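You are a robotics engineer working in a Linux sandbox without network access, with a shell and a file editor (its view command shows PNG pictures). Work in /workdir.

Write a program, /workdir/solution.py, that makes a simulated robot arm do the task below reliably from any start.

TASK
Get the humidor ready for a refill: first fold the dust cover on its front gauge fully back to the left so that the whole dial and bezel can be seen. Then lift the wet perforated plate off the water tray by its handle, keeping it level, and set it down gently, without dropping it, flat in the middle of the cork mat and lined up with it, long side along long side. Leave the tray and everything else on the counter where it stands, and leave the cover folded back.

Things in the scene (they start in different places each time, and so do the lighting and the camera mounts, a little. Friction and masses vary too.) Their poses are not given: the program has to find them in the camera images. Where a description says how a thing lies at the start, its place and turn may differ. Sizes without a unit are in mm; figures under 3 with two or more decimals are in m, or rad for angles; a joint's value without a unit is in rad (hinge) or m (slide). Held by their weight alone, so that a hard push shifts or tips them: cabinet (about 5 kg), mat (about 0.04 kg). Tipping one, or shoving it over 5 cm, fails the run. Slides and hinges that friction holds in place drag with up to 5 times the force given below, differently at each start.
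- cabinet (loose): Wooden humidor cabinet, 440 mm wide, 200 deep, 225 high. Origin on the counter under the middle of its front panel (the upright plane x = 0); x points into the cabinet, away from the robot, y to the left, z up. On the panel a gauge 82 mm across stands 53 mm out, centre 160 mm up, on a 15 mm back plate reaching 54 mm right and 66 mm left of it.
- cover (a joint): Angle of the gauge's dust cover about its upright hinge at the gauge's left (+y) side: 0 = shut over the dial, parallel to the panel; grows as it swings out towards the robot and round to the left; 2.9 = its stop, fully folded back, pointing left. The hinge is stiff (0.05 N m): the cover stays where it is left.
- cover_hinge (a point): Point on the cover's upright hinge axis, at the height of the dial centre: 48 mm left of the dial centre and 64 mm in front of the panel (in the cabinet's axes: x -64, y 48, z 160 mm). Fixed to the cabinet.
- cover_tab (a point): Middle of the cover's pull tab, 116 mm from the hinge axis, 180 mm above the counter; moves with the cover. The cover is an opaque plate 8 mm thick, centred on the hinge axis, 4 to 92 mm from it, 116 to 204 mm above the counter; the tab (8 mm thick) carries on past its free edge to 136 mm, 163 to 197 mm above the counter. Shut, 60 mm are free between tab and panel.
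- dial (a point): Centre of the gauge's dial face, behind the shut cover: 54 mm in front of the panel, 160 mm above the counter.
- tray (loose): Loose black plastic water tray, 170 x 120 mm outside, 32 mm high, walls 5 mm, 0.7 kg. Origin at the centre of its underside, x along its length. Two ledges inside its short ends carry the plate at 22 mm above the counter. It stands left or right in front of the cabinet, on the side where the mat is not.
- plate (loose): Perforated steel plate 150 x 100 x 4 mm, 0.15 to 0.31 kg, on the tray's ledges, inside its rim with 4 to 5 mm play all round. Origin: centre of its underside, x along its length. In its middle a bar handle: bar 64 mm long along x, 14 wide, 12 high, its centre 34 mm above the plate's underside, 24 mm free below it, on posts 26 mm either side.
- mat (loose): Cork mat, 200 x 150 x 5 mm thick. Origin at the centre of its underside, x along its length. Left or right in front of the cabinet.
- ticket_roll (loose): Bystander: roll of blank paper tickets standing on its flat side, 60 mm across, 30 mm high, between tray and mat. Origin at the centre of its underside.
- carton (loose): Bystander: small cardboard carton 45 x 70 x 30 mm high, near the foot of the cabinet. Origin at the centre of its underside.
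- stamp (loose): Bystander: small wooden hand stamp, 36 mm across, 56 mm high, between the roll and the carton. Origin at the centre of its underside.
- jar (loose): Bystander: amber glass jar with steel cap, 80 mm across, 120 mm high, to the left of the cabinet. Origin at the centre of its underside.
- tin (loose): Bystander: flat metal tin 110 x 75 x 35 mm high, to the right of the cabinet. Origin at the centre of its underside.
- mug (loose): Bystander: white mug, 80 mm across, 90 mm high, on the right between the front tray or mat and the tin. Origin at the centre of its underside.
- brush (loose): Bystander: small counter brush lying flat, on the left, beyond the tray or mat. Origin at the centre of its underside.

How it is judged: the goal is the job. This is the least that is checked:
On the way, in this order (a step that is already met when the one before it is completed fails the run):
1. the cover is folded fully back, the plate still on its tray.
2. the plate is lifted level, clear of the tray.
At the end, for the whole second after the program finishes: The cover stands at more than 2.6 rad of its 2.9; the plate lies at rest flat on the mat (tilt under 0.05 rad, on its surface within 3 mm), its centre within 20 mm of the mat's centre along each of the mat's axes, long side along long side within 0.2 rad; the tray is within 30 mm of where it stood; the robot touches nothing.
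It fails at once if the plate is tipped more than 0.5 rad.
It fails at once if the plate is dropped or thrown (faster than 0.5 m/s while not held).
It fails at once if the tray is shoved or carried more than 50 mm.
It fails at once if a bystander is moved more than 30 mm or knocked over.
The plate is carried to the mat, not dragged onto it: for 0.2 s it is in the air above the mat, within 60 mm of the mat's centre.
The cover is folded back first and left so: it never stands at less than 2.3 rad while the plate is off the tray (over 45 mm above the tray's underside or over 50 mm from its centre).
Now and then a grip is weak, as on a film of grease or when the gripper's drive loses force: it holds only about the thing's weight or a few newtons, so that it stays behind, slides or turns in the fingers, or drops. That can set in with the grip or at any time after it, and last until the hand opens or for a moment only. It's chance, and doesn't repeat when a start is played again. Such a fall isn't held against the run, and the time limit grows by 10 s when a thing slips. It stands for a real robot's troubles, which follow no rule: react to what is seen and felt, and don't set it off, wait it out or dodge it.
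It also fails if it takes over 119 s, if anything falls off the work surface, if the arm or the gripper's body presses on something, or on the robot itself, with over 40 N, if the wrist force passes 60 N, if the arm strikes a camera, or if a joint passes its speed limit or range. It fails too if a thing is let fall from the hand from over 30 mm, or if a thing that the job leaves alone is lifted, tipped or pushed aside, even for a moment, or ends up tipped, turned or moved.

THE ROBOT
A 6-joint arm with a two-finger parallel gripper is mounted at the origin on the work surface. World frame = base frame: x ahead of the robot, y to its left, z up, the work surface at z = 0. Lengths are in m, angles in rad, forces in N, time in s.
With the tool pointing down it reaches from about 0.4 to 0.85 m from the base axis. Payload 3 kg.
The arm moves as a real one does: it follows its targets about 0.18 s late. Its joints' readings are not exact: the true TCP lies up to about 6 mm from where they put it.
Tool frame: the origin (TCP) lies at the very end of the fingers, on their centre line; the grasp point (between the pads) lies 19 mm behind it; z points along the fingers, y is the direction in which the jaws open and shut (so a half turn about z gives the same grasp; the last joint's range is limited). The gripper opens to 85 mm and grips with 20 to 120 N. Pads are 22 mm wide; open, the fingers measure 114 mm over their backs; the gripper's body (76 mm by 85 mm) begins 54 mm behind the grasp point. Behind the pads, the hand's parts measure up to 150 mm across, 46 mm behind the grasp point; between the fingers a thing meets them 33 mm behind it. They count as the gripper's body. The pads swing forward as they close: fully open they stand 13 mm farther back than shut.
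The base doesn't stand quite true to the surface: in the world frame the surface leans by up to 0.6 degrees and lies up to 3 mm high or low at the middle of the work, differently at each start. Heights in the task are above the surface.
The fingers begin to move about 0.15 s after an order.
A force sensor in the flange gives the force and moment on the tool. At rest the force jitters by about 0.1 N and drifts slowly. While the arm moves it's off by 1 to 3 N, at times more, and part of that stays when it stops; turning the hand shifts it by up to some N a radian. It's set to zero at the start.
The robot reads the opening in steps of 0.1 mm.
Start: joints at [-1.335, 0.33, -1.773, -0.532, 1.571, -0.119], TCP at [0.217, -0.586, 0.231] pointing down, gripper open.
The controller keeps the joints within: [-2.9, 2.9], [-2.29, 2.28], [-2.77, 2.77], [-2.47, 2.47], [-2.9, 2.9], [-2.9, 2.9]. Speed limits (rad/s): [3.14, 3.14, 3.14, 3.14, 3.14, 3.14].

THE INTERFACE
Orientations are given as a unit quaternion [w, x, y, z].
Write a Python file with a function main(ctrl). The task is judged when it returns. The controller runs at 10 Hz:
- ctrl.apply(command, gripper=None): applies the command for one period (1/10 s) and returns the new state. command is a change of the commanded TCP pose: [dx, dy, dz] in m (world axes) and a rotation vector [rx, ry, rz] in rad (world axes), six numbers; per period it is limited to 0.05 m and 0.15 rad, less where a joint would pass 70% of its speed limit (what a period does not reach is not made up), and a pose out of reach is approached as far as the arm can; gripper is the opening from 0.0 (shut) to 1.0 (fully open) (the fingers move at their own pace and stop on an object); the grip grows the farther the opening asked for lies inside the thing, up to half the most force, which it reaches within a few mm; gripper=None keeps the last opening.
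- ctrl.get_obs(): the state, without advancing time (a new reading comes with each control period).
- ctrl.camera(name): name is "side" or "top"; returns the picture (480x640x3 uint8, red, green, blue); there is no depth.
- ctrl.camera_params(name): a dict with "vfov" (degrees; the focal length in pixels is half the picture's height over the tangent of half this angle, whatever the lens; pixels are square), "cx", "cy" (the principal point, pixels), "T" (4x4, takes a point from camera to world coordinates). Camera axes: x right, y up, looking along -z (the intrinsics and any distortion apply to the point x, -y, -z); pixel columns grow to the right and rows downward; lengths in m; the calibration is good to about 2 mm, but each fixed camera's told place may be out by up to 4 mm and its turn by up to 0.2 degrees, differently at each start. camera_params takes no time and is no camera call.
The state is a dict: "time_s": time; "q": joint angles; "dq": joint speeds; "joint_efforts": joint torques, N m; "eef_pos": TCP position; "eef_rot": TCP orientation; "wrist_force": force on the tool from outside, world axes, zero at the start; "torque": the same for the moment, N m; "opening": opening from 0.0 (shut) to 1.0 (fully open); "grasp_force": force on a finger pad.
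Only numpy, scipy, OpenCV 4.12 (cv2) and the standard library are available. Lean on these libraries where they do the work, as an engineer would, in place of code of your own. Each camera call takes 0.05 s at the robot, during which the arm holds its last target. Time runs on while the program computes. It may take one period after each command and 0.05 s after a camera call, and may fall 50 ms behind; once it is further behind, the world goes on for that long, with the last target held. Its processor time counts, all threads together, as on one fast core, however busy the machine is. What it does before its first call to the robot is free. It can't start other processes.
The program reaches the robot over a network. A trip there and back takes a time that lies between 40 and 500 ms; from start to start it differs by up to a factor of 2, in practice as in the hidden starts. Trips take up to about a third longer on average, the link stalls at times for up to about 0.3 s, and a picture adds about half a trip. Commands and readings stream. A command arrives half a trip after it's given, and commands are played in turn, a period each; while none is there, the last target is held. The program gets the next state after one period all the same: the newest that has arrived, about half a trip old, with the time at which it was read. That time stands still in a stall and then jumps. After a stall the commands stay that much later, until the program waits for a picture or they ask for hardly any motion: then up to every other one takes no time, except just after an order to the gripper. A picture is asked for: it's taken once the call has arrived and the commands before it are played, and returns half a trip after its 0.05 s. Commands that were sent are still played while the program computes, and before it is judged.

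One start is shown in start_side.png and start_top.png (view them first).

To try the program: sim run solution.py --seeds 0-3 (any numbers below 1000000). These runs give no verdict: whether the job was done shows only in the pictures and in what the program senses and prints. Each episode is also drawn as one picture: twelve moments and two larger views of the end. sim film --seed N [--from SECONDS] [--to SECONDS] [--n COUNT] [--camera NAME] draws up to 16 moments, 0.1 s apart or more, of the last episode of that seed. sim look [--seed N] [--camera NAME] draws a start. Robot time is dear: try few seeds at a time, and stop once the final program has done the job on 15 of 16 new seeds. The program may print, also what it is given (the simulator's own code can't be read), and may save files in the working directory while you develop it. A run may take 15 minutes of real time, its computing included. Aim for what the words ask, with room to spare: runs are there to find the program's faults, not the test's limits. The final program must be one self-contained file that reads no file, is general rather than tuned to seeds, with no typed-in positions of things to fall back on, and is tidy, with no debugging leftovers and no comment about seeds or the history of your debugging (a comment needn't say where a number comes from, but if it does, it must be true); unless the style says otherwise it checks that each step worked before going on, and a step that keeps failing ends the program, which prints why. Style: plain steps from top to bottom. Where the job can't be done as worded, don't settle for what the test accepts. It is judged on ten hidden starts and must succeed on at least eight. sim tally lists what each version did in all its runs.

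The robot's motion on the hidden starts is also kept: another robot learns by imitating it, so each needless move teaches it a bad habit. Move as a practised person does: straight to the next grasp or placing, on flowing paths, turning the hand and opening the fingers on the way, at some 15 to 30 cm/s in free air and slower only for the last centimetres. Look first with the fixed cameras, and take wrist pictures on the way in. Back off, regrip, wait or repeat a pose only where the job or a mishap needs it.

View /workdir/start_side.png

View /workdir/start_top.png

```bash
cd /workdir; ls -la; sim --help; nproc; python3 -c "import cv2,scipy,numpy,sys;print(cv2.__version__,scipy.__version__,numpy.__version__,sys.version)"
```

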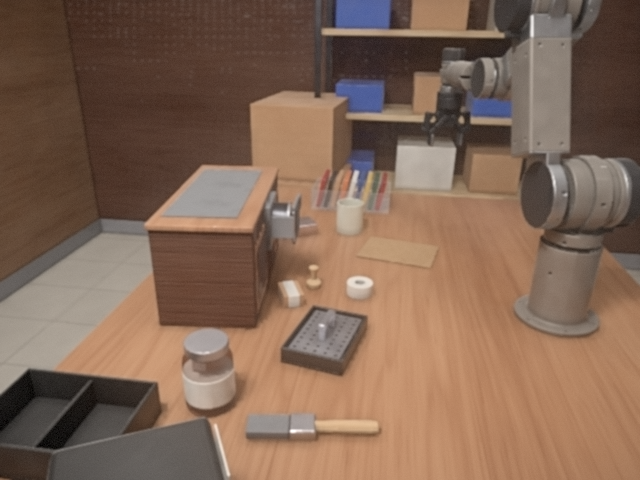

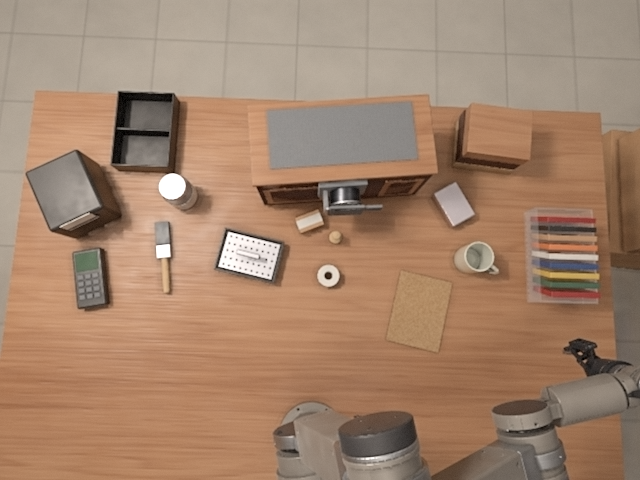

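```text
total 748
drwxr-xr-x  3 agent agent   4096 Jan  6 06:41 .
drwxr-xr-x 23 root  root    4096 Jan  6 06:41 ..
drwxr-xr-x  2 agent agent   4096 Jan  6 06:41 pics
-rw-r--r--  1 agent agent 378054 Jan  1  1970 start_side.png
-rw-r--r--  1 agent agent 369258 Jan  1  1970 start_top.png
usage: sim [-h] {run,look,film,tally} ...

positional arguments:
  {run,look,film,tally}

options:
  -h, --help            show this help message and exit
4
4.12.0 1.16.1 2.3.5 3.13.15 (main, Aug  5 2026, 12:25:43) [GCC 15.3.0]
```

```bash
cd /workdir; for c in run look film tally; do sim $c --help; done; ls pics
cat > grab.py <<'E'
import numpy as np, cv2, pickle, time, os
def main(ctrl):
    o=ctrl.get_obs(); print(o)
    d={}
    for n in ('top','side'):
        p=ctrl.camera_params(n); print(n,p)
        d[n]=(p,ctrl.camera(n))
    os.makedirs('data',exist_ok=True)
    print([a for a in dir(ctrl) if not a.startswith('_')])
    pickle.dump(d,open('data/g%d.pkl'%(len(os.listdir('data'))),'wb'))
E
sim run grab.py --seeds 0; ls -R .
```

```text
usage: sim run [-h] [--seeds SEEDS] [--film] program

positional arguments:
  program

options:
  -h, --help     show this help message and exit
  --seeds SEEDS
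  --film
usage: sim look [-h] [--seed SEED] [--camera CAMERA]

options:
  -h, --help       show this help message and exit
  --seed SEED
  --camera CAMERA
usage: sim film [-h] [--seed SEED] [--from START] [--to STOP] [--n N]
                [--camera CAMERA]

options:
  -h, --help       show this help message and exit
  --seed SEED
  --from START
  --to STOP
  --n N
  --camera CAMERA
usage: sim tally [-h] [program]

positional arguments:
  program

options:
  -h, --help  show this help message and exit
seed 0: ran (2.48 s)
  peaks (forces smoothed over 0.04 s; joint_speed as a share of its limit): {'wrist_N': 0.02, 'joint_speed': 0.0}
  printed:
    {'time_s': 0.0, 'q': array([-1.33497581,  0.33038005, -1.77326525, -0.53166857,  1.57079983,
           -0.11902174]), 'dq': array([ 8.67721018e-04, -3.96189382e-04, -1.46422874e-03, -2.05106477e-04,
           -1.28819504e-03, -6.89058889e-05]), 'joint_efforts': array([-7.70791646e-02, -3.73898699e+01,  2.30030251e+01, -5.63579169e+00,
           -2.51678139e-05,  1.56402692e-03]), 'eef_pos': array([ 0.21707534, -0.5858416 ,  0.23073903]), 'eef_rot': array([-3.93574101e-04,  8.20805088e-01, -5.71208069e-01, -4.39815017e-04]), 'wrist_force': array([0., 0., 0.]), 'torque': array([-2.83423899e-05, -3.98786480e-04,  2.41230089e-04]), 'grasp_force': 0.0, 'opening': 1.0003747072599531}
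    top {'vfov': 56.13319041754121, 'cx': 323.0026195045336, 'cy': 239.03650781920575, 'T': array([[ 0.01234811,  0.98519919, -0.17096805,  0.31822546],
           [-0.99991216,  0.01134253, -0.00685731, -0.01490053],
           [-0.00481661,  0.17103771,  0.98525271,  1.2664461 ],
           [ 0.        ,  0.        ,  0.        ,  1.        ]])}
    side {'vfov': 49.89375844626729, 'cx': 317.27515291112854, 'cy': 248.70304214205595, 'T': array([[-0.98846922,  0.05573023, -0.14079323,  0.35803588],
           [-0.15128835, -0.40252513,  0.90282078,  1.0372278 ],
           [-0.0063584 ,  0.91371093,  0.40631504,  0.59788423],
           [ 0.        ,  0.        ,  0.        ,  1.        ]])}
    ['MotionError', 'apply', 'camera', 'camera_params', 'get_obs']
1 run
.:
data
grab.py
pics
start_side.png
start_top.png

./data:
g0.pkl

./pics:
```

```bash
cd /workdir; cat > grab.py <<'E'
import numpy as np, cv2, pickle, time, os
def main(ctrl):
    d={}
    for n in ('top','side'):
        p=ctrl.camera_params(n)
        d[n]=(p,ctrl.camera(n)); print(n,round(p['vfov'],1),p['T'][:3,3].round(3),list(p),end=' ')
    print(ctrl.get_obs()['time_s'])
    pickle.dump(d,open('data/g%d.pkl'%(len(os.listdir('data'))),'wb'))
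E
sim run grab.py --seeds 1-11; ls data pics
cat > mont.py <<'E'
import pickle,cv2,numpy as np
for n in('top','side'):
    ims=[pickle.load(open(f'data/g{i}.pkl','rb'))[n][1][...,::-1] for i in range(12)]
    cv2.imwrite(f'm_{n}.png',np.vstack([np.hstack(ims[r*3:r*3+3]) for r in range(4)]))
E
python3 mont.py
```

View /workdir/m_top.png

View /workdir/m_side.png

```text
seed 1: ran (2.23 s)
  peaks (forces smoothed over 0.04 s; joint_speed as a share of its limit): {'wrist_N': 0.02, 'joint_speed': 0.0}
  printed:
    top 56.1 [0.33  0.013 1.249] ['vfov', 'cx', 'cy', 'T'] side 49.9 [0.379 1.039 0.585] ['vfov', 'cx', 'cy', 'T'] 0.7417
seed 2: ran (2.16 s)
  peaks (forces smoothed over 0.04 s; joint_speed as a share of its limit): {'wrist_N': 0.02, 'joint_speed': 0.0}
  printed:
    top 56.1 [ 0.314 -0.024  1.245] ['vfov', 'cx', 'cy', 'T'] side 49.9 [0.358 1.044 0.599] ['vfov', 'cx', 'cy', 'T'] 0.7417
seed 3: ran (2.18 s)
  peaks (forces smoothed over 0.04 s; joint_speed as a share of its limit): {'wrist_N': 0.02, 'joint_speed': 0.0}
  printed:
    top 56.1 [ 0.332 -0.023  1.275] ['vfov', 'cx', 'cy', 'T'] side 49.9 [0.37  1.047 0.58 ] ['vfov', 'cx', 'cy', 'T'] 0.7333
seed 4: ran (2.19 s)
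  peaks (forces smoothed over 0.04 s; joint_speed as a share of its limit): {'wrist_N': 0.02, 'joint_speed': 0.0}
  printed:
    top 56.1 [ 0.344 -0.015  1.276] ['vfov', 'cx', 'cy', 'T'] side 49.9 [0.354 1.051 0.585] ['vfov', 'cx', 'cy', 'T'] 0.7833
seed 5: ran (2.32 s)
  peaks (forces smoothed over 0.04 s; joint_speed as a share of its limit): {'wrist_N': 0.02, 'joint_speed': 0.0}
  printed:
    top 56.1 [ 0.323 -0.019  1.278] ['vfov', 'cx', 'cy', 'T'] side 49.9 [0.366 1.033 0.61 ] ['vfov', 'cx', 'cy', 'T'] 0.9
seed 6: ran (2.62 s)
  peaks (forces smoothed over 0.04 s; joint_speed as a share of its limit): {'wrist_N': 0.01, 'joint_speed': 0.0}
  printed:
    top 56.1 [ 0.324 -0.006  1.248] ['vfov', 'cx', 'cy', 'T'] side 49.9 [0.364 1.061 0.58 ] ['vfov', 'cx', 'cy', 'T'] 0.95
seed 7: ran (2.39 s)
  peaks (forces smoothed over 0.04 s; joint_speed as a share of its limit): {'wrist_N': 0.02, 'joint_speed': 0.0}
  printed:
    top 56.1 [ 0.299 -0.018  1.256] ['vfov', 'cx', 'cy', 'T'] side 49.9 [0.348 1.029 0.591] ['vfov', 'cx', 'cy', 'T'] 0.9333
seed 8: ran (2.2 s)
  peaks (forces smoothed over 0.04 s; joint_speed as a share of its limit): {'wrist_N': 0.02, 'joint_speed': 0.0}
  printed:
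    top 56.1 [0.323 0.008 1.28 ] ['vfov', 'cx', 'cy', 'T'] side 49.9 [0.385 1.06  0.582] ['vfov', 'cx', 'cy', 'T'] 0.7583
seed 9: ran (2.79 s)
  peaks (forces smoothed over 0.04 s; joint_speed as a share of its limit): {'wrist_N': 0.02, 'joint_speed': 0.0}
  printed:
    top 56.1 [ 0.341 -0.01   1.264] ['vfov', 'cx', 'cy', 'T'] side 49.9 [0.354 1.063 0.585] ['vfov', 'cx', 'cy', 'T'] 1.2917
seed 10: ran (2.74 s)
  peaks (forces smoothed over 0.04 s; joint_speed as a share of its limit): {'wrist_N': 0.02, 'joint_speed': 0.0}
  printed:
    top 56.1 [ 0.324 -0.019  1.271] ['vfov', 'cx', 'cy', 'T'] side 49.9 [0.373 1.06  0.588] ['vfov', 'cx', 'cy', 'T'] 1.2333
seed 11: ran (2.26 s)
  peaks (forces smoothed over 0.04 s; joint_speed as a share of its limit): {'wrist_N': 0.02, 'joint_speed': 0.0}
  printed:
    top 56.1 [ 0.326 -0.002  1.277] ['vfov', 'cx', 'cy', 'T'] side 49.9 [0.372 1.029 0.585] ['vfov', 'cx', 'cy', 'T'] 0.7667
11 run
data:
g0.pkl
g1.pkl
g10.pkl
g11.pkl
g2.pkl
g3.pkl
g4.pkl
g5.pkl
g6.pkl
g7.pkl
g8.pkl
g9.pkl

pics:
```

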